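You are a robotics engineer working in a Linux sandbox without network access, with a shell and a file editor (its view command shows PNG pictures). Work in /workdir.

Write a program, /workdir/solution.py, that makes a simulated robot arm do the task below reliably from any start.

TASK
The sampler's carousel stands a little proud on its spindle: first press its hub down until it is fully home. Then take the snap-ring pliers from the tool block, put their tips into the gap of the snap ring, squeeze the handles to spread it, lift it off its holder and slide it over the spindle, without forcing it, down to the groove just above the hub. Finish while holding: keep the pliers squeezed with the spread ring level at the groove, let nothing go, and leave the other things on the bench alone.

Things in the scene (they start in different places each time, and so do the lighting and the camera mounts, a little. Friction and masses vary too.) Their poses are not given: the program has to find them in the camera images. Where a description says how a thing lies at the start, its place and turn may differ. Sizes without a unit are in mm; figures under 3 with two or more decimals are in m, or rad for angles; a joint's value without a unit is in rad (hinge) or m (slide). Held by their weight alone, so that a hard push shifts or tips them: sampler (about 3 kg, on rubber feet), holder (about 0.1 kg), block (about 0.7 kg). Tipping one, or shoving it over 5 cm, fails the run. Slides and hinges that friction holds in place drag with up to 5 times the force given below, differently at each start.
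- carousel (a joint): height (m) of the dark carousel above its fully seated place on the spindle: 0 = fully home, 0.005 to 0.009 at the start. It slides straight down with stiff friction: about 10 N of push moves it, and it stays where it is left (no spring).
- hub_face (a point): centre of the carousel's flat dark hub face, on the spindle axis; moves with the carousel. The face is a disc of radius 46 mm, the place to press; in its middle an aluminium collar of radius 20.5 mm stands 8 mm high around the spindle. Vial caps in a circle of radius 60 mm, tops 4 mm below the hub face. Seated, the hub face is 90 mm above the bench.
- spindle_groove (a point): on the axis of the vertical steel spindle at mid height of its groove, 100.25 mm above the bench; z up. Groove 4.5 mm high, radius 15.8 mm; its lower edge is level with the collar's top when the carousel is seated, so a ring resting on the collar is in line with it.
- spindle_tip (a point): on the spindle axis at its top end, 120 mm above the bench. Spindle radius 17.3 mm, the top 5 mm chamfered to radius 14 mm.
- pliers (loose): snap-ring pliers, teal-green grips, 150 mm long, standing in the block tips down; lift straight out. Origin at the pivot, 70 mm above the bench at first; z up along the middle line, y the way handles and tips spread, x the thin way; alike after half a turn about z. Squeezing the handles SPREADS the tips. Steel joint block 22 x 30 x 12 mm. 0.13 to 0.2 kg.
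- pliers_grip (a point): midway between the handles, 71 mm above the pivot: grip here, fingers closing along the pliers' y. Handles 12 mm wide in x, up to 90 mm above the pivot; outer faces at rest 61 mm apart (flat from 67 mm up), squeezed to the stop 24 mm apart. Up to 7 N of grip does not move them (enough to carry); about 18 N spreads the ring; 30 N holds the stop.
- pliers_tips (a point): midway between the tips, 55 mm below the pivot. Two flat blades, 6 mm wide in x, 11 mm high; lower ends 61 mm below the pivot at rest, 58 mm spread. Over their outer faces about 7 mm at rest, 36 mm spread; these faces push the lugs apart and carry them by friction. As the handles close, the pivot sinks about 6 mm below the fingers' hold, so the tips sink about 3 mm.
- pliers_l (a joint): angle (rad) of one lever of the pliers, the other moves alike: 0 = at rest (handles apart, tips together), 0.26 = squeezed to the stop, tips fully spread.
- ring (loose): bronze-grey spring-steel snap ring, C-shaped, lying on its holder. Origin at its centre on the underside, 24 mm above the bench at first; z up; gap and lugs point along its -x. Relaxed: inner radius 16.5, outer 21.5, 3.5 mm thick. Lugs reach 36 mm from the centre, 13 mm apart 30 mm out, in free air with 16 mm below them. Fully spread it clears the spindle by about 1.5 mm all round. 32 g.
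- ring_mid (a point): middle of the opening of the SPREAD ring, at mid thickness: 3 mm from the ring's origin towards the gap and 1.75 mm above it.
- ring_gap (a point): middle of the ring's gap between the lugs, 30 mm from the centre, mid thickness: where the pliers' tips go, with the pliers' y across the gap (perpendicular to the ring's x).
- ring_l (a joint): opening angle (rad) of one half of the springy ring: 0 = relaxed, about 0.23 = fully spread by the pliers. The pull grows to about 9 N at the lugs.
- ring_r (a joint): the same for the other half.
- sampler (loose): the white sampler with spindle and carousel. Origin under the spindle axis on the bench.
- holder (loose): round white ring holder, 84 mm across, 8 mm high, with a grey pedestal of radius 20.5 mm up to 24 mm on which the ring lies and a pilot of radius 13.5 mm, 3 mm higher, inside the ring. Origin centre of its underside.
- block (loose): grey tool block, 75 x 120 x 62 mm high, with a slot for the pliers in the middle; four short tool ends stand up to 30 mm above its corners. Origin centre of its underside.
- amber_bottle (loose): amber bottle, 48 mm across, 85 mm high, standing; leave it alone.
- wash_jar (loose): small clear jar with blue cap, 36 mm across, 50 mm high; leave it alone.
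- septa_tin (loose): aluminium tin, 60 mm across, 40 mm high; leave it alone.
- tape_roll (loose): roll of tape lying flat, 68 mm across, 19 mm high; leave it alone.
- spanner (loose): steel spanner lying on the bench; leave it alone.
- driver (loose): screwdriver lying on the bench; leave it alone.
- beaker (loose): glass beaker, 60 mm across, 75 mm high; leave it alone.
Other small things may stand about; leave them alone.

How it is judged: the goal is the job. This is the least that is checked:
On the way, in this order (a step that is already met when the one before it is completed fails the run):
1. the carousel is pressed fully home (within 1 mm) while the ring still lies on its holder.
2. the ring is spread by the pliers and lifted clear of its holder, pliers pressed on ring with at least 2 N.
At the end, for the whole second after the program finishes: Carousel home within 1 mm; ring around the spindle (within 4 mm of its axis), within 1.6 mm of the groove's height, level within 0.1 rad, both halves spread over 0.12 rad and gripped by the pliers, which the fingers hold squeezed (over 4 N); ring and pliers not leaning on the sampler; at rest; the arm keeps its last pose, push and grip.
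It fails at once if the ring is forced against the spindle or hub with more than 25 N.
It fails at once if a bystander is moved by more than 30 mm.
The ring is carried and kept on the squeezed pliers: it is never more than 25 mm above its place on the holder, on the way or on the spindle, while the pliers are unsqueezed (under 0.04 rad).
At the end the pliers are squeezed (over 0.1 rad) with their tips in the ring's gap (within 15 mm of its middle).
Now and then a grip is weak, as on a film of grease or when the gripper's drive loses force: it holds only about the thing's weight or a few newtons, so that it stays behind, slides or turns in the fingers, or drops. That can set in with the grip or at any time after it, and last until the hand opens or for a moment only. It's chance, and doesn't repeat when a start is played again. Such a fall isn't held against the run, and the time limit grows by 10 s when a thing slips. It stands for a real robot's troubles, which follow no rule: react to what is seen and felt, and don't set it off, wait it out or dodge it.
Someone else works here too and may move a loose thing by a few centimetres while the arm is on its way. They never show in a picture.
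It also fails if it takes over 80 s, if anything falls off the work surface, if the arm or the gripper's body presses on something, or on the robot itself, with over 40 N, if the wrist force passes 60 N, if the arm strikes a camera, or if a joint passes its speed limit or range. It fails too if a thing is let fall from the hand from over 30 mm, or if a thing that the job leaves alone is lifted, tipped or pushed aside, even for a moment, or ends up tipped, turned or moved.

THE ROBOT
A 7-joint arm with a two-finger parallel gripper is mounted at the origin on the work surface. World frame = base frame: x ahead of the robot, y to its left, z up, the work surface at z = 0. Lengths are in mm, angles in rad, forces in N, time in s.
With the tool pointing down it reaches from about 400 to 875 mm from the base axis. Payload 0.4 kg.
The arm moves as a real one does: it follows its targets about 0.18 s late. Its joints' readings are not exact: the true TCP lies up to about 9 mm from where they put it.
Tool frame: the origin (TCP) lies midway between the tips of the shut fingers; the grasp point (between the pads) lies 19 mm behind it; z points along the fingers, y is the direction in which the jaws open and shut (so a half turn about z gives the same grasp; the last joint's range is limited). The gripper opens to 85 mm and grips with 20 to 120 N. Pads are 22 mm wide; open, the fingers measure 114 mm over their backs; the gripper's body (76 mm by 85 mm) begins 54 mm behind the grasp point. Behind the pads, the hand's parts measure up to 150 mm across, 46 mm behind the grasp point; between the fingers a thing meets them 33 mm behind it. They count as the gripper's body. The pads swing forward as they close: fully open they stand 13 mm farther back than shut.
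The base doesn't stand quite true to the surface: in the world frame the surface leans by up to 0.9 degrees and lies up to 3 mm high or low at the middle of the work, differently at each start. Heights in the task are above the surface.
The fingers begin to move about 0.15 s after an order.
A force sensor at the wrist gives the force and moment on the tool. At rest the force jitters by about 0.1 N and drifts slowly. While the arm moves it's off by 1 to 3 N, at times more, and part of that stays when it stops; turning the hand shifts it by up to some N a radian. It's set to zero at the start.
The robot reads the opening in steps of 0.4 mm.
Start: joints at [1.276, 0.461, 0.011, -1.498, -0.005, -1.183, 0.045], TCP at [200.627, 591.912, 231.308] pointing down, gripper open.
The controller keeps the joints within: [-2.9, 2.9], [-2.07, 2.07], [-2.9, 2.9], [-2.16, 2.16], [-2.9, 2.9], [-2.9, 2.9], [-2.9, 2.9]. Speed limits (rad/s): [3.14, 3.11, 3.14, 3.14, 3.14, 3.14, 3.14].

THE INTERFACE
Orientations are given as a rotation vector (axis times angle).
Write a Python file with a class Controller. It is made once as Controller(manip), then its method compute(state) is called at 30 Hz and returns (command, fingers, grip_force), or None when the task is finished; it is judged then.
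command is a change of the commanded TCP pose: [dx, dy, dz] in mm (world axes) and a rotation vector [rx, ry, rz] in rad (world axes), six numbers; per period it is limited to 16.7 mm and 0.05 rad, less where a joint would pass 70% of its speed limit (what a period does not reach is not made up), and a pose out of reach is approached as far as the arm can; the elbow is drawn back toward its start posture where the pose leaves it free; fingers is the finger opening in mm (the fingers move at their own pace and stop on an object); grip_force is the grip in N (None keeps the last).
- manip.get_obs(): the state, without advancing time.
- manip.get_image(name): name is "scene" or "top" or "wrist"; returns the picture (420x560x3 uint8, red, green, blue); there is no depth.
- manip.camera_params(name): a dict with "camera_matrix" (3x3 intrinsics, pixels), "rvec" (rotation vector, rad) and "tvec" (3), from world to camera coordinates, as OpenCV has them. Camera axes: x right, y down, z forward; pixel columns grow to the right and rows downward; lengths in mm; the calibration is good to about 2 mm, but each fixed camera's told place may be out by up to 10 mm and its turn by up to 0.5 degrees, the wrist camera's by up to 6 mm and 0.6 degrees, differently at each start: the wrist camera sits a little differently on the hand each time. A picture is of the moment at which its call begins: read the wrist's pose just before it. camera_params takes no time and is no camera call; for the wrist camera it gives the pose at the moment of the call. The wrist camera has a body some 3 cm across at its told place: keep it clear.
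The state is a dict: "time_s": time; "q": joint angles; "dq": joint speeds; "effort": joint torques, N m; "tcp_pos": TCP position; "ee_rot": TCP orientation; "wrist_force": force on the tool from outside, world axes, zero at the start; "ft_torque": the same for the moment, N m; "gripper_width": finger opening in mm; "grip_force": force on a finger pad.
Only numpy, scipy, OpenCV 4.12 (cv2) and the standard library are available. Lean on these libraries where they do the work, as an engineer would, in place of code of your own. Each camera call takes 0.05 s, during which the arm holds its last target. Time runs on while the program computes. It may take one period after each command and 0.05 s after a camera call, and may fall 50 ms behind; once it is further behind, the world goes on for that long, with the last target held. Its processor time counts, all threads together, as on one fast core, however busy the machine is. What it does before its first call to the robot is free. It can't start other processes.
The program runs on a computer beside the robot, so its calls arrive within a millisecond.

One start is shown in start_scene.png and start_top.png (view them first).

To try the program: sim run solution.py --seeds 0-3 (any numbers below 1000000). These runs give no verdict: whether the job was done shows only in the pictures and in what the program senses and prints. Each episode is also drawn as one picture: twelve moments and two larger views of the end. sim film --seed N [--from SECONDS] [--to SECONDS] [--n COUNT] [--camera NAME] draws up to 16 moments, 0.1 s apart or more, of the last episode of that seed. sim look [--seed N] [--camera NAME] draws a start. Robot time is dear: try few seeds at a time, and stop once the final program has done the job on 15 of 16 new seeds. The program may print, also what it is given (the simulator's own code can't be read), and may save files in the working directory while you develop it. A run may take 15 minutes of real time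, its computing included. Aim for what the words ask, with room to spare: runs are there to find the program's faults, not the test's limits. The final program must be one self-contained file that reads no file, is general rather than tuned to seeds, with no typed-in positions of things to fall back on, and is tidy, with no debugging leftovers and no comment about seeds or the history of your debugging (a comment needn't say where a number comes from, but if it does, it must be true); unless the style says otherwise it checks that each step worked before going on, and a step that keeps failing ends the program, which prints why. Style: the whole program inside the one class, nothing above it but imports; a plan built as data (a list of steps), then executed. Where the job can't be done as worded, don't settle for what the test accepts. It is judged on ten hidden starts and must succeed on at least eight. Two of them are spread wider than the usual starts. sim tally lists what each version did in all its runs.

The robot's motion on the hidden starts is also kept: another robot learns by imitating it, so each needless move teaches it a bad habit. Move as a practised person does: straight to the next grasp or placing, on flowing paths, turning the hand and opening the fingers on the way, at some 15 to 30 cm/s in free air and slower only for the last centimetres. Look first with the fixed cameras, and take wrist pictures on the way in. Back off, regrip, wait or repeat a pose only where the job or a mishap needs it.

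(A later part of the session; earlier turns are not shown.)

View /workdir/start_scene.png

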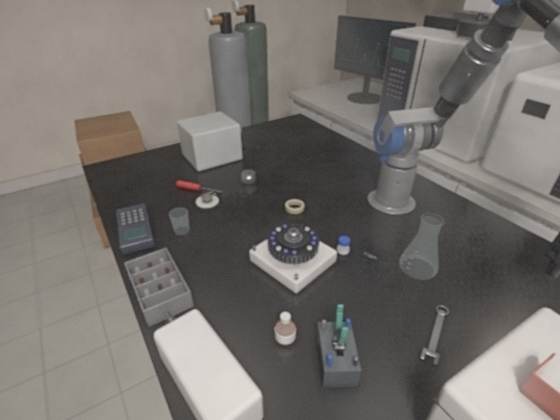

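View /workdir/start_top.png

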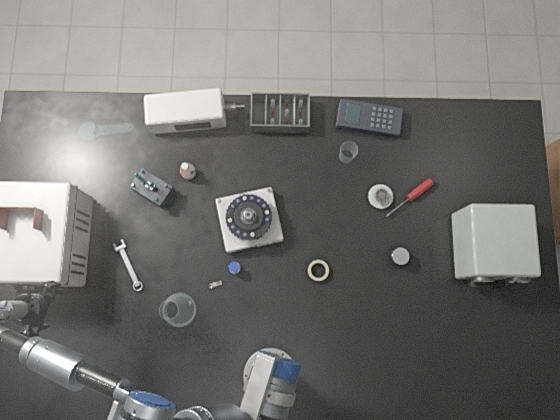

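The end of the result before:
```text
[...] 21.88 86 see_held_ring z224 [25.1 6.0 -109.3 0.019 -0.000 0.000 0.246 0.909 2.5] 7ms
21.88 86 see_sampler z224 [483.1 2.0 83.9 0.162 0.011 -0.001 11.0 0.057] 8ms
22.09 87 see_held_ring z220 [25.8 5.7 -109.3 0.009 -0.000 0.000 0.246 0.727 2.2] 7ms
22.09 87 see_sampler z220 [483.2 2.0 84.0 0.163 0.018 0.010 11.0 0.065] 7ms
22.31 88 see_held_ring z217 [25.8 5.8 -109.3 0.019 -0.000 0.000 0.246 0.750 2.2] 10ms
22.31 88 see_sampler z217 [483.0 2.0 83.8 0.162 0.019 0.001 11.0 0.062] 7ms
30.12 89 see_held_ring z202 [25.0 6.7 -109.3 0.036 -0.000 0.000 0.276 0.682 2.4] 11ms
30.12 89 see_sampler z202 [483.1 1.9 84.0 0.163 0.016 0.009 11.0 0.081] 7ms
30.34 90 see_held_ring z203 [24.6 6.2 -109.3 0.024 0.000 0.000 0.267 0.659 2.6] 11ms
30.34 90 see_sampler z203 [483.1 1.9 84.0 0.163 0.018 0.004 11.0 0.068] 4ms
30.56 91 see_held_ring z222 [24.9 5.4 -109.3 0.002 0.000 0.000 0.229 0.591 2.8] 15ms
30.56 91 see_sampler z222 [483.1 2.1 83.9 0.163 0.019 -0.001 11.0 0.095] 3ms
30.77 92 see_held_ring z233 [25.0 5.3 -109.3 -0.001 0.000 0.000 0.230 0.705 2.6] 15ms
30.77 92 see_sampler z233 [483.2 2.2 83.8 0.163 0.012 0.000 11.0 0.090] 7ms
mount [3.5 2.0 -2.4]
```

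```bash
cd /workdir; python3 -m dev.lg 0 9.4 10.5 2; echo; python3 -m dev.lg 0 13.9 19 4;echo; python3 -m dev.lg 0 21 27 4
cat > dev/sh.py <<'E'
from dev.u import *
import sys
D=load(sys.argv[1]);h=int(sys.argv[2]);out=[]
for i in sys.argv[3:]:
    b=i.endswith('b');i=int(i.rstrip('b'));im=D['shot'][i][4]
    if b: f=im.astype('f4');im=np.dstack([np.clip(np.log((f[...,0]+20)/(f[...,2]+20))*900+70,0,255).astype('u1')]*3)
    v=cv2.resize(im[185-h:185+h,255-h:255+h,::-1],(540,540),interpolation=cv2.INTER_CUBIC) if h else im[...,::-1].copy()
    cv2.putText(v,'%d %.2f'%(i,D['shot'][i][2]['time_s']),(5,20),0,.7,(0,255,255),2);out.append(v)
while len(out)%3: out.append(out[0]*0)
cv2.imwrite('d/m.png',np.vstack([np.hstack(out[i:i+3]) for i in range(0,len(out),3)]))
E
python3 -m dev.sh 0 60 60 72 73 78 78b 82 82b 89 89b
```

View /workdir/d/m.png

```text
9.41 take  [540.0 -337.7 118.9] [0.1 -0.0 -7.2] [-0.2 -0.5 -0.7] [0.4 -0.4 0.6] 85.0 85.0 0.0
9.47 take  [540.0 -337.7 116.6] [0.1 0.0 -5.7] [-0.2 -0.5 -0.7] [0.9 -0.8 0.4] 66.0 85.0 0.0
9.54 take  [540.0 -337.8 114.3] [0.1 0.1 -3.9] [-0.2 -0.5 -0.7] [1.0 -0.5 -0.7] 66.0 85.0 0.0
9.61 take  [540.0 -337.7 112.4] [0.2 0.0 -2.4] [-0.2 -0.5 -0.7] [1.4 -0.8 0.6] 65.0 85.0 0.0
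9.72 take  [540.0 -337.7 110.7] [0.1 -0.0 -1.0] [-0.2 -0.5 -0.7] [0.5 -0.6 -0.3] 61.5 72.6 0.0
9.79 take  [540.0 -337.8 110.0] [0.1 0.0 -0.4] [-0.2 -0.5 -0.7] [0.5 -0.5 0.0] 59.5 66.2 0.0
9.86 take  [539.9 -337.8 109.4] [0.2 0.1 0.2] [-0.1 -0.4 -0.7] [0.4 -0.7 0.0] 58.5 63.4 0.0
9.93 take  [539.8 -337.7 108.7] [0.3 -0.0 0.9] [-0.1 -0.4 -0.7] [0.4 0.2 5.0] 58.5 61.0 4.2
9.99 take  [540.0 -338.0 108.7] [0.2 0.3 1.8] [-0.1 -0.4 -0.7] [-1.5 3.1 18.2] 58.5 59.1 12.4
10.11 take  [540.4 -338.1 108.7] [-0.2 0.4 15.1] [-0.1 -0.4 -0.7] [-2.6 3.7 18.3] 58.5 58.7 12.2
10.18 take  [540.2 -337.9 109.0] [-0.1 0.2 26.7] [-0.1 -0.3 -0.7] [0.2 0.2 -0.2] 58.5 58.7 8.7
10.29 take  [537.0 -335.8 115.6] [3.2 -2.0 43.5] [0.0 -0.5 -0.7] [0.1 -0.6 -2.1] 58.5 58.7 8.4
10.36 take  [536.6 -335.6 123.9] [3.6 -2.1 48.5] [0.1 -0.6 -0.7] [0.7 -1.4 -3.5] 58.5 58.7 8.4
10.43 take  [537.0 -335.9 136.8] [3.2 -1.8 49.0] [0.2 -0.7 -0.7] [1.0 -0.2 -2.1] 58.5 58.7 8.4

13.97 enter [390.8 317.3 146.6] [-3.5 5.1 -4.8] [0.4 -0.8 -0.9] [-0.5 -1.7 -0.2] 58.5 58.7 8.4
14.11 enter [389.4 318.9 144.6] [-2.0 4.0 -3.2] [0.4 -0.8 -0.9] [1.0 -1.5 -0.7] 58.5 58.7 8.4
14.29 enter [387.3 319.7 141.2] [-0.0 3.3 0.0] [0.4 -0.8 -0.9] [0.9 -1.5 -1.4] 58.5 58.7 8.4
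14.47 enter [386.9 318.7 140.1] [0.4 4.3 1.0] [0.5 -0.8 -0.9] [0.8 -2.0 -1.5] 58.5 58.7 8.4
14.66 enter [388.1 319.4 140.7] [-0.7 3.6 0.3] [0.4 -0.6 -0.9] [0.4 -2.0 -1.7] 58.5 58.7 8.4
14.84 enter [388.4 319.8 140.8] [-1.0 3.2 0.2] [0.2 -0.3 -0.8] [0.6 -2.0 -1.8] 58.5 58.7 8.4
14.97 enter [388.4 320.1 140.8] [-1.0 2.9 0.2] [-0.0 -0.1 -0.8] [0.7 -1.8 -1.7] 58.5 58.7 8.4
15.16 enter [388.2 320.5 141.0] [-0.8 2.4 0.0] [-0.3 0.1 -0.8] [0.5 -1.9 -1.7] 58.5 58.7 8.4
15.34 enter [388.1 320.7 141.0] [-0.7 2.2 0.0] [-0.5 0.4 -0.8] [0.5 -2.0 -1.7] 58.5 58.7 8.4
15.53 enter [387.9 321.1 141.0] [-0.5 1.9 -0.0] [-0.6 0.7 -0.8] [0.5 -2.1 -1.7] 58.5 58.7 8.4
15.71 enter [387.7 321.4 141.0] [-0.4 1.5 0.0] [-0.7 1.0 -0.8] [0.9 -1.9 -1.4] 58.5 58.7 8.4
15.84 enter [387.7 321.6 141.0] [-0.3 1.3 0.0] [-0.8 1.2 -0.8] [0.8 -1.8 -1.8] 58.5 58.7 8.4
16.02 enter [387.5 321.7 141.1] [-0.0 1.1 0.0] [-0.8 1.4 -0.7] [0.9 -2.1 -1.6] 58.5 58.7 8.4
16.21 enter [387.5 321.9 141.1] [-0.0 1.0 -0.0] [-0.8 1.7 -0.7] [0.6 -2.0 -1.7] 58.5 58.7 8.4
16.39 enter [387.4 322.2 141.1] [0.0 0.7 -3.2] [-0.8 1.9 -0.8] [0.5 -2.0 -1.4] 58.5 58.7 8.4
16.57 enter [387.7 322.7 139.0] [-0.2 0.2 -4.0] [-0.8 2.1 -0.8] [0.6 -1.8 -1.7] 58.5 58.7 8.4
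16.71 enter [388.3 323.3 137.1] [-0.8 -0.5 -4.2] [-0.9 2.0 -0.8] [0.6 -1.4 -1.4] 58.5 58.7 8.4
16.89 enter [388.6 323.7 134.5] [-1.3 -1.1 -4.6] [-1.2 1.7 -0.8] [1.4 -2.0 -1.3] 58.5 58.7 8.4
17.07 enter [387.4 322.4 130.8] [-0.1 0.2 -3.3] [-1.3 1.7 -0.8] [0.9 -2.0 -1.1] 58.5 58.7 8.4
17.21 enter [387.1 322.1 128.7] [0.3 0.5 -1.6] [-1.3 1.7 -0.8] [0.9 -1.9 -1.8] 58.5 58.7 8.4
17.34 lift  [386.9 322.0 127.4] [0.5 0.6 -0.1] [-1.2 1.8 -0.8] [0.8 -2.0 -1.6] 57.4 58.7 8.4
17.52 lift  [386.8 322.0 127.0] [0.6 0.6 2.4] [-1.2 1.8 -0.8] [0.7 -1.9 -1.5] 51.6 58.7 8.4
17.66 lift  [386.3 321.5 127.1] [1.0 1.1 3.6] [-1.2 1.8 -0.8] [0.8 -1.3 -1.4] 47.3 53.1 11.2
17.79 lift  [385.3 320.6 127.1] [2.0 2.0 4.6] [-1.2 1.8 -0.8] [0.8 -1.7 -1.2] 43.0 49.1 12.0
17.93 lift  [385.2 320.4 127.8] [2.2 2.2 4.7] [-1.2 1.8 -0.8] [0.3 -1.7 -1.0] 38.8 44.7 13.0
18.06 lift  [385.7 320.9 129.4] [1.6 1.7 3.8] [-1.2 1.8 -0.8] [0.4 -2.1 -1.5] 34.5 40.3 13.7
18.19 lift  [386.2 321.4 131.5] [1.1 1.2 2.2] [-1.2 1.8 -0.8] [0.2 -2.6 -2.3] 30.2 36.3 14.4
18.32 lift  [386.9 322.1 133.0] [0.5 0.5 0.9] [-1.2 1.8 -0.8] [0.9 -2.0 -1.8] 25.9 31.9 15.4
18.46 lift  [386.9 322.1 133.7] [0.5 0.5 0.3] [-1.2 1.8 -0.8] [0.6 -2.0 -2.0] 21.7 27.9 17.4
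18.59 lift  [386.9 322.1 133.9] [0.5 0.5 0.1] [-1.2 1.8 -0.8] [0.6 -1.9 -1.7] 17.4 23.5 19.1
18.73 lift  [386.8 322.0 134.1] [0.5 0.6 5.9] [-1.2 1.9 -0.7] [0.7 -1.8 -2.2] 17.4 21.9 44.7
18.86 lift  [386.7 321.9 137.2] [0.6 0.7 10.4] [-1.0 2.1 -0.7] [0.8 -1.1 -2.4] 17.4 21.9 44.7
18.99 lift  [386.9 322.1 144.1] [0.4 0.5 24.2] [-0.9 2.2 -0.7] [0.8 -2.5 -2.8] 17.4 21.9 44.7

21.01 fit r [463.9 12.5 242.1] [-0.4 0.2 -6.7] [-0.7 2.2 -0.7] [0.2 -1.9 -2.1] 17.4 21.9 44.7
21.19 fit r [463.9 12.7 237.2] [-0.5 -0.0 -6.2] [-0.7 2.2 -0.7] [1.1 -1.9 -1.0] 17.4 21.9 44.7
21.38 fit r [463.5 12.8 232.1] [-0.2 -0.1 -4.1] [-0.8 2.2 -0.7] [0.4 -1.7 -1.4] 17.4 21.9 44.7
21.56 fit r [463.3 13.0 228.6] [-0.1 -0.3 -3.5] [-0.8 2.1 -0.7] [0.5 -1.5 -2.1] 17.4 21.9 44.7
21.74 fit r [463.1 12.7 225.6] [-0.0 -0.2 -3.4] [-0.9 2.1 -0.7] [0.8 -1.7 -1.9] 17.4 21.9 44.7
21.88 fit r [463.1 12.5 223.6] [-0.1 0.1 -3.6] [-0.9 2.0 -0.7] [0.8 -2.1 -1.7] 17.4 21.9 44.7
22.06 fit r [463.0 12.3 220.7] [-0.0 0.3 -3.6] [-0.9 2.1 -0.7] [0.7 -1.8 -1.5] 17.4 21.9 44.7
22.24 fit r [462.9 12.4 217.7] [0.2 0.4 -3.5] [-0.8 2.2 -0.7] [0.4 -1.7 -1.6] 17.4 21.9 44.7
22.43 fit r [463.0 12.6 214.7] [-0.2 0.2 -2.8] [-0.8 2.3 -0.7] [0.9 -1.5 -1.6] 17.4 21.9 44.7
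22.56 fit r [462.9 12.8 212.9] [-0.1 0.2 -1.5] [-0.9 2.3 -0.7] [0.8 -2.0 -1.7] 17.4 21.9 44.7
22.69 fit r [462.7 12.9 211.7] [0.0 0.1 -0.9] [-0.9 2.4 -0.7] [0.7 -1.9 -1.6] 17.4 21.9 44.7
22.82 fit r [462.6 12.9 211.0] [0.1 0.0 -0.7] [-0.9 2.4 -0.7] [0.9 -1.3 -2.1] 17.4 21.9 44.7
22.96 fit r [462.6 12.9 210.4] [0.1 0.0 -0.7] [-0.9 2.4 -0.7] [0.4 -1.5 -2.0] 17.4 21.9 44.7
23.09 fit r [462.6 12.9 209.8] [0.1 0.0 -0.6] [-0.8 2.4 -0.7] [0.8 -1.9 -1.7] 17.4 21.9 44.7
23.23 fit r [462.6 12.9 209.3] [0.1 0.0 -0.6] [-0.8 2.4 -0.7] [0.4 -1.6 -1.7] 17.4 21.9 44.7
23.36 fit r [462.6 12.9 208.8] [0.1 -0.0 -0.6] [-0.8 2.4 -0.7] [0.8 -1.8 -1.7] 17.4 21.9 44.7
23.49 fit r [462.6 12.9 208.2] [0.1 -0.0 -0.6] [-0.8 2.4 -0.7] [0.9 -1.4 -1.7] 17.4 21.9 44.7
23.62 fit r [462.6 12.9 207.7] [0.0 -0.0 -0.7] [-0.8 2.4 -0.7] [1.0 -2.0 -1.8] 17.4 21.9 44.7
23.76 fit r [462.7 12.9 207.3] [0.0 -0.0 -0.7] [-0.8 2.4 -0.7] [0.8 -1.9 -1.7] 17.4 21.9 44.7
23.89 fit r [462.7 12.9 206.8] [0.0 -0.0 -0.8] [-0.8 2.4 -0.7] [0.8 -1.9 -1.9] 17.4 21.9 44.7
24.02 fit r [462.7 12.9 206.3] [-0.0 -0.0 -0.8] [-0.8 2.4 -0.7] [0.6 -1.6 -2.0] 17.4 21.9 44.7
24.16 fit r [462.7 12.9 205.8] [-0.0 -0.0 -0.9] [-0.8 2.4 -0.7] [0.7 -1.9 -1.6] 17.4 21.9 44.7
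24.29 fit r [462.7 12.9 205.4] [-0.0 -0.0 -1.0] [-0.8 2.4 -0.7] [1.0 -2.0 -1.9] 17.4 21.9 44.7
24.43 fit r [462.7 12.9 204.9] [-0.0 -0.0 -1.1] [-0.8 2.4 -0.7] [0.9 -2.1 -1.5] 17.4 21.9 44.7
24.56 fit r [462.7 12.9 204.5] [-0.0 -0.0 -1.2] [-0.8 2.4 -0.7] [0.7 -1.9 -1.5] 17.4 21.9 44.7
24.69 fit r [462.7 12.9 204.1] [-0.1 -0.0 -1.3] [-0.8 2.4 -0.7] [0.5 -1.7 -1.3] 17.4 21.9 44.7
24.82 fit r [462.8 12.9 203.7] [-0.1 -0.0 -1.4] [-0.8 2.4 -0.7] [0.4 -1.6 -1.1] 17.4 21.9 44.7
24.96 fit r [462.8 13.0 202.8] [-0.1 -0.0 -1.1] [-0.8 2.4 -0.7] [0.3 -1.4 -0.5] 17.4 21.9 44.8
25.09 fit r [462.9 12.9 202.3] [-0.2 -0.0 -1.1] [-0.9 2.3 -0.7] [0.5 -1.5 1.3] 17.4 21.9 44.9
25.23 fit r [463.1 12.9 202.1] [-0.4 0.1 0.1] [-1.0 2.4 -0.7] [0.4 -1.7 3.6] 17.4 21.9 44.9
25.36 fit r [463.2 12.9 202.1] [-0.5 0.1 0.6] [-1.0 2.4 -0.7] [0.2 -1.5 4.4] 17.4 21.9 44.9
25.49 fit r [463.3 12.9 202.0] [-0.6 0.0 0.9] [-1.2 2.4 -0.7] [0.4 -1.3 5.3] 17.4 21.9 45.0
25.62 fit r [463.3 12.9 202.0] [-0.6 -0.0 1.0] [-1.3 2.4 -0.7] [0.3 -1.6 5.9] 17.4 21.9 45.0
25.76 fit r [463.3 12.9 202.0] [-0.6 -0.0 1.1] [-1.4 2.4 -0.6] [0.3 -1.3 6.4] 17.4 21.9 45.0
25.89 fit r [463.3 12.9 201.9] [-0.7 -0.0 1.1] [-1.5 2.4 -0.4] [0.4 -1.1 7.6] 17.4 21.9 45.1
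26.02 fit r [463.4 13.0 201.9] [-0.7 -0.0 1.2] [-1.7 2.4 -0.2] [0.2 -1.2 8.2] 17.4 21.9 45.1
26.16 fit r [463.4 13.0 201.8] [-0.7 -0.0 1.2] [-1.8 2.4 -0.0] [0.5 -1.4 8.5] 17.4 21.9 45.2
26.29 fit r [463.4 13.0 201.8] [-0.7 -0.1 1.3] [-1.9 2.3 0.2] [0.7 -1.1 9.1] 17.4 21.9 45.3
26.43 fit r [463.4 13.0 201.8] [-0.7 -0.1 1.3] [-2.1 2.3 0.4] [0.7 -1.3 9.7] 17.4 21.9 45.3
26.56 fit r [463.2 13.0 201.8] [-0.5 -0.1 1.2] [-2.2 2.3 0.6] [0.9 -0.7 8.4] 17.4 21.9 45.3
26.69 fit r [463.0 13.1 201.9] [-0.3 -0.1 1.2] [-2.3 2.3 0.8] [1.0 -1.0 7.5] 17.4 21.9 45.3
26.82 fit r [462.8 13.1 201.9] [-0.1 -0.2 1.1] [-2.3 2.3 1.0] [1.0 -1.3 6.7] 17.4 21.9 45.3
26.96 fit r [462.7 13.1 202.0] [-0.0 -0.2 1.1] [-2.3 2.2 1.2] [1.2 -1.2 6.1] 17.4 21.9 45.3
```

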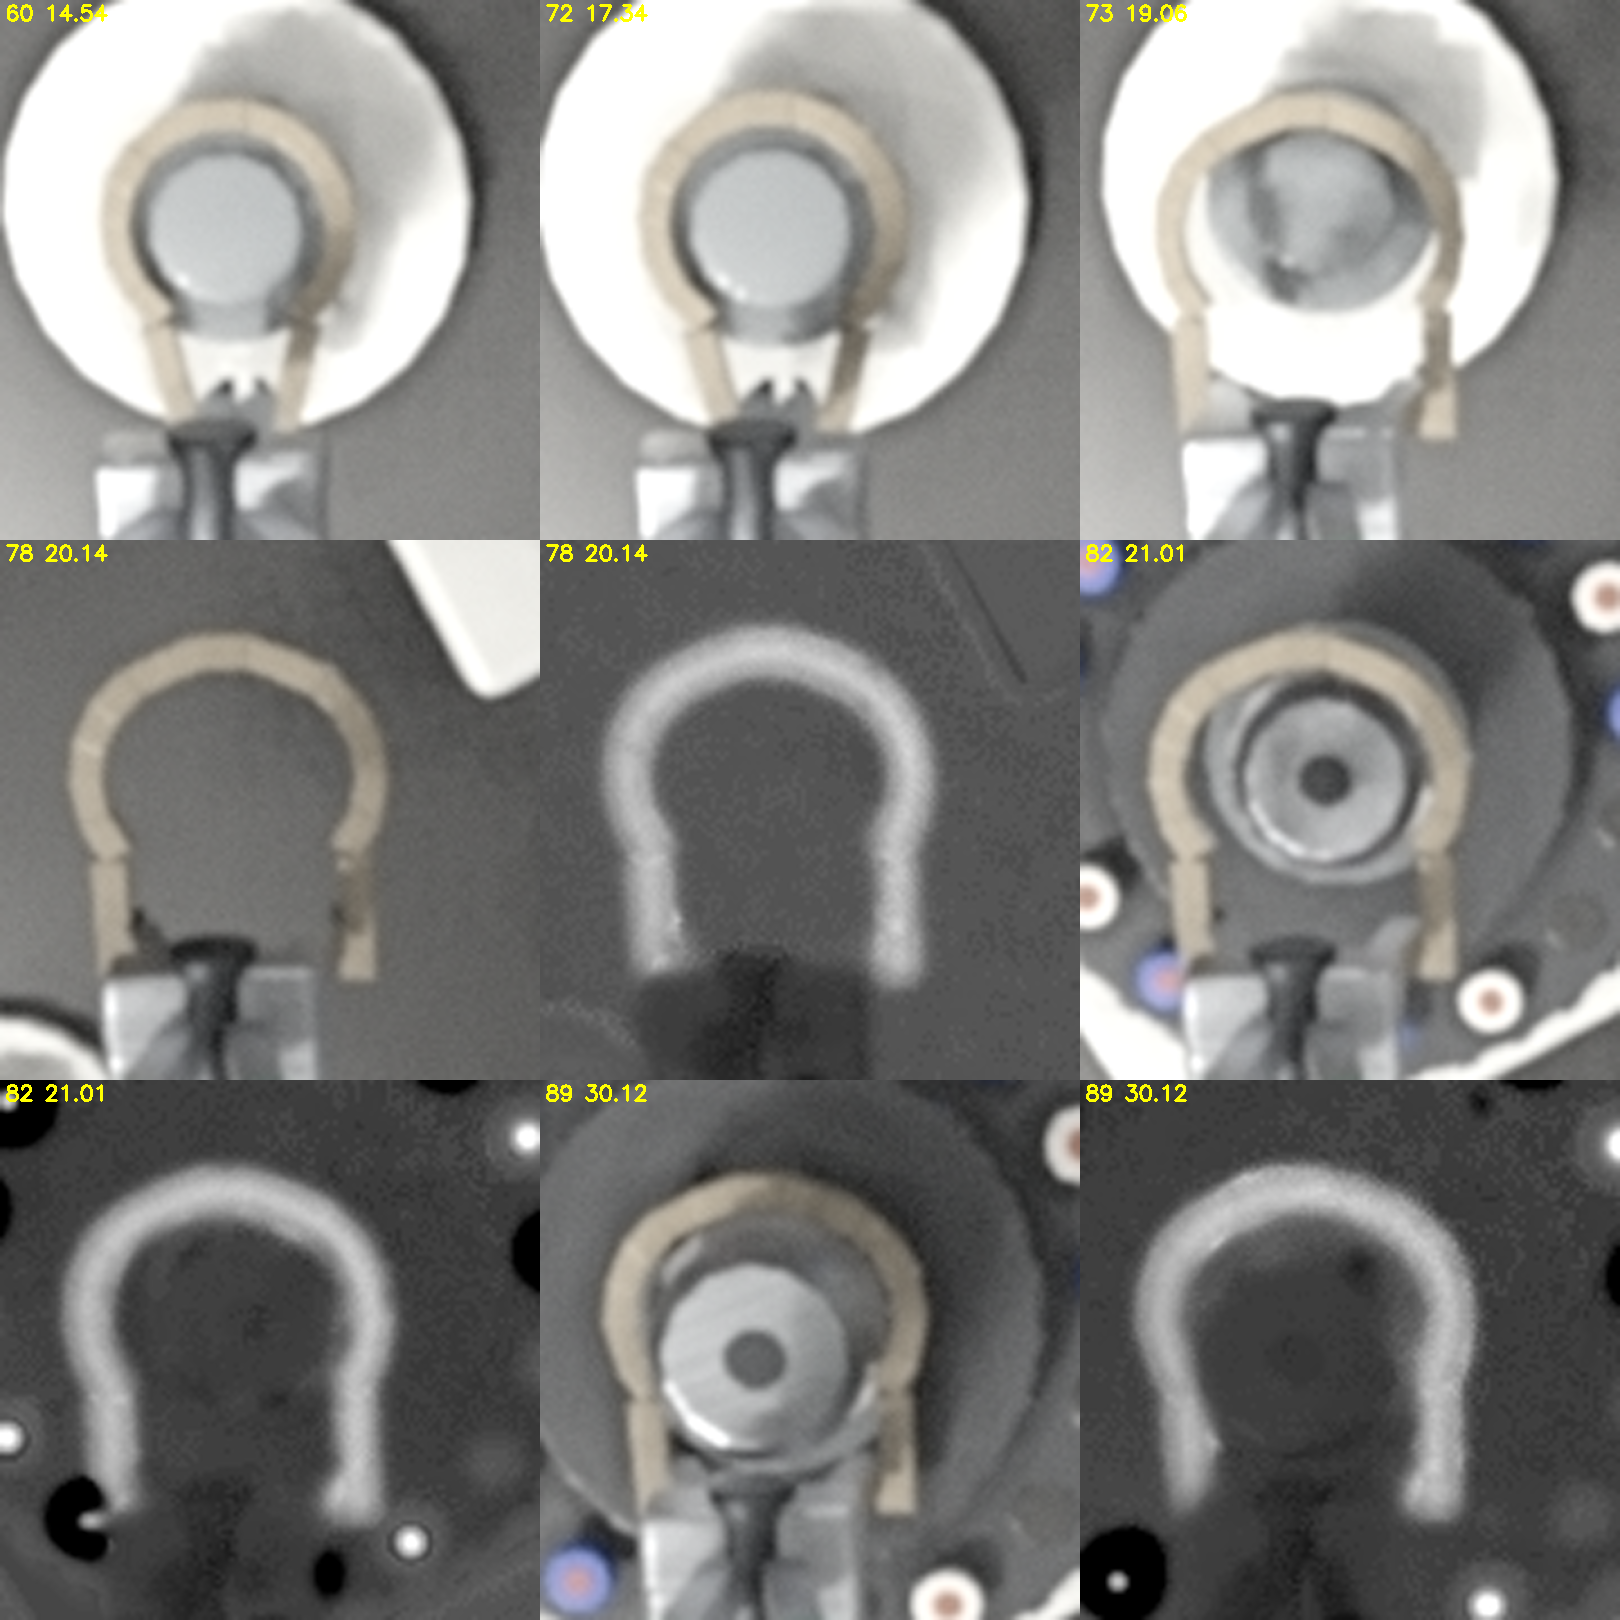

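```bash
cd /workdir; cp d/r_0.pkl d/r_a.pkl; python3 - <<'E'
from dev.u import *
np.set_printoptions(formatter={'float':lambda x:'%6.1f'%x})
L=load('a')['log']
for a,b,k in((16.9,18.9,2),(24.6,27.6,5)):
  S=[l for l in L if a<l[1]['time_s']<b][::k];q0=S[5][1]['q']
  for n,st,tg,tr,w in S:
    r=(Rot.from_rotvec(st['ee_rot'])*(Rot.from_euler('z',tg[3])*Rot.from_euler('x',np.pi)).inv()).as_rotvec()
    print('%.2f %.1f'%(st['time_s'],tg[2]),(st['q']-q0)*1e3,st['effort'],r*1e3)
  print(q0)
S=[l[1] for l in L if 22.8<l[1]['time_s']<25.1]
F=np.array([np.r_[s['tcp_pos'][2],s['wrist_force']*10,s['ft_torque']*1e3] for s in S]);print(F[:30].std(0));print(F[:len(F)//4*4].reshape(-1,4,7).mean(1))
E
```

View /workdir/pics/film_8_0.png

```text
16.93 129.4 [  -5.2   -7.9    6.5    6.9   -3.4  -12.1    1.4] [   6.7   -9.6   -4.2    6.2    0.3    0.5   -0.1] [   0.7   -3.0    8.8]
17.04 127.8 [  -3.7   -5.3    4.4    3.5   -2.3   -7.8    0.5] [   6.6  -10.6   -4.0    6.5    0.3    0.5   -0.1] [  -0.4   -1.8    9.7]
17.11 127.4 [  -2.9   -4.0    3.5    2.2   -1.8   -5.3    0.3] [   6.8   -9.6   -4.1    6.3    0.3    0.5   -0.1] [  -0.6   -1.6    9.6]
17.18 127.1 [  -2.0   -2.5    2.4    1.1   -1.2   -2.9    0.3] [   6.7  -10.3   -4.1    6.4    0.3    0.5   -0.2] [  -0.7   -1.5    9.3]
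17.24 127.0 [  -1.0   -1.1    1.2    0.3   -0.6   -1.2    0.2] [   6.7  -10.8   -4.1    6.4    0.4    0.5   -0.1] [  -0.9   -1.2    9.0]
17.31 126.9 [   0.0    0.0    0.0    0.0    0.0    0.0    0.0] [   6.7  -10.8   -4.1    6.4    0.3    0.5   -0.1] [  -1.1   -1.1    8.8]
17.43 128.3 [   1.7    1.2   -2.0   -0.0    1.0    1.1   -0.5] [   6.4  -10.7   -4.1    6.4    0.3    0.5   -0.1] [  -1.1   -1.0    8.5]
17.49 129.1 [   2.4    1.4   -2.9   -0.1    1.4    1.2   -0.8] [   6.7  -11.8   -4.2    6.9    0.3    0.3   -0.1] [  -1.3   -0.9    8.4]
17.56 129.8 [   3.2    1.4   -3.7   -0.0    1.8    1.3   -1.1] [   6.7  -14.9   -4.2    7.8    0.4   -0.3   -0.2] [  -1.2   -1.0    8.4]
17.62 130.4 [   4.0    1.4   -4.7   -0.0    2.2    0.6   -1.4] [   6.7  -17.9   -4.2    8.9    0.4   -0.7   -0.1] [  -1.7   -0.6    8.3]
17.69 131.0 [   4.9    1.4   -5.8   -0.0    2.6   -1.6   -1.8] [   6.7  -21.2   -4.2   10.0    0.4   -0.6   -0.1] [  -3.1    1.1    8.3]
17.76 131.5 [   5.8    1.4   -6.8   -0.0    3.1   -3.5   -2.2] [   6.6  -24.8   -4.2   11.4    0.3   -0.6   -0.2] [  -4.4    2.4    8.3]
17.82 132.0 [   6.7    1.4   -7.9    0.3    3.5   -5.3   -2.5] [   6.6  -28.7   -4.2   11.9    0.3   -0.6   -0.2] [  -5.5    3.5    8.3]
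17.89 132.4 [   7.5    1.4   -9.0    1.3    3.9   -7.4   -2.9] [   6.6  -32.9   -4.1   12.0    0.3   -0.3   -0.1] [  -6.2    4.3    8.2]
17.96 132.8 [   8.3    1.4  -10.0    2.5    4.4   -9.0   -3.2] [   6.7  -36.6   -4.1   12.2    0.3   -0.3   -0.1] [  -6.5    4.6    8.1]
18.02 133.1 [   9.2    0.6  -11.0    3.6    4.8  -10.0   -3.6] [   6.7  -35.9   -4.1   12.3    0.3   -0.3   -0.2] [  -5.8    3.9    8.1]
18.09 133.4 [  10.0   -0.9  -11.9    4.6    5.2  -11.1   -3.9] [   6.7  -34.9   -4.1   12.4    0.3   -0.2   -0.2] [  -4.9    2.9    8.1]
18.16 133.6 [  10.7   -2.4  -12.9    5.3    5.6  -12.1   -4.2] [   6.7  -34.4   -4.1   12.7    0.3   -0.2   -0.2] [  -3.9    2.0    8.0]
18.23 133.8 [  11.5   -3.7  -13.8    6.2    6.0  -12.2   -4.7] [   6.6  -34.1   -4.1   12.1    0.3   -0.4   -0.1] [  -2.5    0.4    8.3]
18.29 133.9 [  12.2   -4.6  -14.6    7.2    6.3  -12.5   -5.1] [   6.6  -34.1   -4.2   12.0    0.3   -0.5   -0.1] [  -1.5   -0.7    8.4]
18.36 134.0 [  13.0   -5.2  -15.4    7.7    6.7  -13.3   -5.4] [   6.6  -34.1   -4.2   12.1    0.3   -0.5   -0.2] [  -1.2   -0.9    8.4]
18.43 134.0 [  13.7   -5.5  -16.3    8.0    7.1  -13.8   -5.7] [   6.6  -34.3   -4.1   12.2    0.3   -0.5   -0.1] [  -1.1   -1.0    8.4]
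18.49 134.0 [  14.3   -5.6  -17.1    8.3    7.5  -14.2   -6.0] [   6.6  -34.3   -4.2   12.2    0.3   -0.5   -0.1] [  -1.1   -1.0    8.3]
18.56 134.0 [  15.0   -5.7  -17.9    8.5    7.8  -14.4   -6.3] [   6.7  -34.3   -4.2   12.2    0.3   -0.5   -0.1] [  -1.1   -1.1    8.3]
18.62 135.0 [  15.6   -5.7  -18.7    8.7    8.2  -14.6   -6.6] [   6.7  -34.0   -4.2   12.2    0.3   -0.5   -0.1] [  -1.0   -1.1    8.3]
18.69 138.3 [  16.3   -5.7  -19.5    8.9    8.5  -14.7   -6.9] [   6.7  -34.9   -4.2   12.4    0.3   -0.5   -0.2] [  -1.0   -1.2    8.3]
18.76 141.7 [  16.9   -6.0  -20.2    9.5    8.8  -16.6   -7.2] [   6.8  -38.0   -4.3   12.7    0.3   -0.5   -0.1] [  -1.6   -0.5    8.3]
18.82 145.0 [  17.6   -7.9  -21.0   11.1    9.0  -20.9   -7.3] [   6.8  -37.9   -4.2   12.7    0.3   -0.5   -0.2] [  -2.1   -0.0    8.3]
18.89 151.4 [  18.3  -11.5  -21.9   13.7    9.0  -26.6   -7.3] [   6.7  -36.6   -4.2   12.6    0.3   -0.5   -0.1] [  -1.9   -0.3    8.3]
[   0.8    0.4   -0.0   -1.9    0.0   -0.9    1.5]
24.62 203.1 [   9.9   -1.5  -11.2    3.3    3.1   -5.3   -2.5] [  -6.9   -6.0    1.9    7.3   -1.2    0.6    0.1] [  -0.9   -1.8    8.3]
24.79 202.4 [   7.7   -1.5   -8.7    2.2    2.5   -3.7   -2.0] [  -6.9   -3.6    2.0    7.3   -1.2    0.6    0.1] [  -0.8   -2.1    8.3]
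24.96 201.7 [   5.5   -0.5   -6.3    1.1    2.1   -2.0   -1.6] [  -7.0   -5.5    1.9    7.0   -1.2    0.6    0.1] [  -1.0   -1.6    8.3]
25.12 201.6 [   3.5    0.0   -4.0    0.3    1.4   -0.5   -1.2] [  -7.0   -4.4    1.9    6.2   -1.1    0.7    0.1] [  -1.2   -1.8    8.4]
25.29 202.6 [   1.6    0.0   -2.0    0.1    0.8    0.0   -0.7] [  -7.0   -6.8    2.0    5.6   -1.1    0.6    0.1] [  -1.3   -2.0    8.3]
25.46 202.9 [   0.0    0.0    0.0    0.0    0.0    0.0    0.0] [  -7.0  -11.9    2.1    5.2   -1.0   -0.2    0.2] [  -1.5   -1.9    8.3]
25.62 203.0 [  -1.6   -0.0    2.0    0.0   -0.7   -0.5    0.7] [  -7.1  -14.5    2.0    4.8   -1.1   -0.3    0.2] [  -1.7   -1.2    8.4]
25.79 203.0 [  -3.1   -0.0    3.9    0.0   -1.4   -0.9    1.3] [  -7.1  -16.5    2.0    4.3   -1.0   -0.3    0.1] [  -1.9   -0.9    8.5]
25.96 203.0 [  -4.6   -0.0    5.6   -0.1   -2.0   -1.1    1.8] [  -7.2  -18.9    2.0    4.1   -1.0   -0.3    0.1] [  -2.1   -0.5    8.5]
26.12 203.0 [  -6.0   -0.0    7.4   -0.1   -2.7   -1.5    2.4] [  -7.2  -21.4    2.0    3.8   -1.0   -0.3    0.1] [  -2.3   -0.0    8.6]
26.29 203.0 [  -7.4   -0.1    9.0   -0.2   -3.3   -1.8    2.9] [  -7.2  -23.8    2.0    3.5   -1.0   -0.4    0.1] [  -2.5    0.4    8.7]
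26.46 203.0 [  -8.7   -0.1   10.6   -0.2   -3.9   -2.2    3.4] [  -7.3  -26.2    2.0    3.2   -1.0   -0.5    0.1] [  -2.7    0.9    8.8]
26.62 203.0 [ -10.0   -1.0   12.2   -1.0   -4.3   -2.4    3.8] [  -7.3  -24.9    1.9    3.7   -1.1   -0.5    0.2] [  -2.5    1.0    8.7]
26.79 203.0 [ -11.2   -1.8   13.8   -1.6   -4.7   -2.6    4.2] [  -7.3  -25.4    1.8    3.9   -1.1   -0.6    0.1] [  -2.4    1.1    8.8]
26.96 203.0 [ -12.5   -2.3   15.2   -2.0   -5.0   -2.9    4.6] [  -7.3  -25.8    1.8    4.2   -1.2   -0.7    0.2] [  -2.3    1.3    8.8]
27.12 203.0 [ -13.8   -2.8   16.7   -2.3   -5.4   -3.3    4.9] [  -7.3  -26.2    1.7    4.4   -1.2   -0.8    0.1] [  -2.2    1.6    8.8]
27.29 203.0 [ -15.1   -4.7   18.1   -3.7   -5.6   -4.8    5.1] [  -7.3  -29.0    1.5    5.9   -1.3   -0.9    0.2] [  -1.9    2.7    8.7]
27.46 203.0 [ -16.6   -8.4   18.8   -5.5   -6.2   -7.4    5.5] [  -6.8  -28.8    2.1    7.6   -1.3   -0.5    0.1] [  -1.7    3.5    7.7]
[   0.2    0.2   -0.2   -1.9    0.0   -1.0    0.8]
[   1.2    2.2    2.0    1.5    6.9    8.4    7.2]
[[ 210.8    9.9  -14.4  -17.7  -52.2   -7.6  -22.4]
 [ 210.2    5.2  -17.3  -17.5  -55.7  -13.8  -19.6]
 [ 209.6    6.2  -19.0  -16.0  -52.1   -7.2  -25.5]
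 [ 209.1    6.1  -17.2  -16.9  -52.6   -1.7  -18.5]
 [ 208.6    7.8  -17.9  -16.9  -46.3  -13.1  -22.2]
 [ 208.1    9.4  -16.7  -16.5  -53.1   -3.8  -11.6]
 [ 207.6    5.9  -20.1  -17.4  -52.3   -9.7  -26.9]
 [ 207.1    8.4  -18.6  -16.5  -54.9   -3.6  -13.6]
 [ 206.6    8.5  -19.2  -18.6  -53.8   -9.4  -20.7]
 [ 206.1    7.4  -18.2  -20.2  -53.9   -4.4  -22.1]
 [ 205.7    9.2  -19.1  -17.3  -55.6   -9.6  -19.7]
 [ 205.2    8.3  -19.6  -17.6  -63.6   -6.3  -16.8]
 [ 204.8    7.6  -21.3  -16.3  -57.5    0.4  -22.0]
 [ 204.3    7.7  -17.6  -12.7  -45.5   11.0  -26.2]
 [ 203.9    2.3  -17.6  -11.8  -47.7   37.4  -19.2]
 [ 203.4    5.1  -15.6   -8.5  -38.5   44.1  -20.5]
 [ 202.6    4.4  -17.0   -1.7  -24.9   37.4  -18.0]]
```

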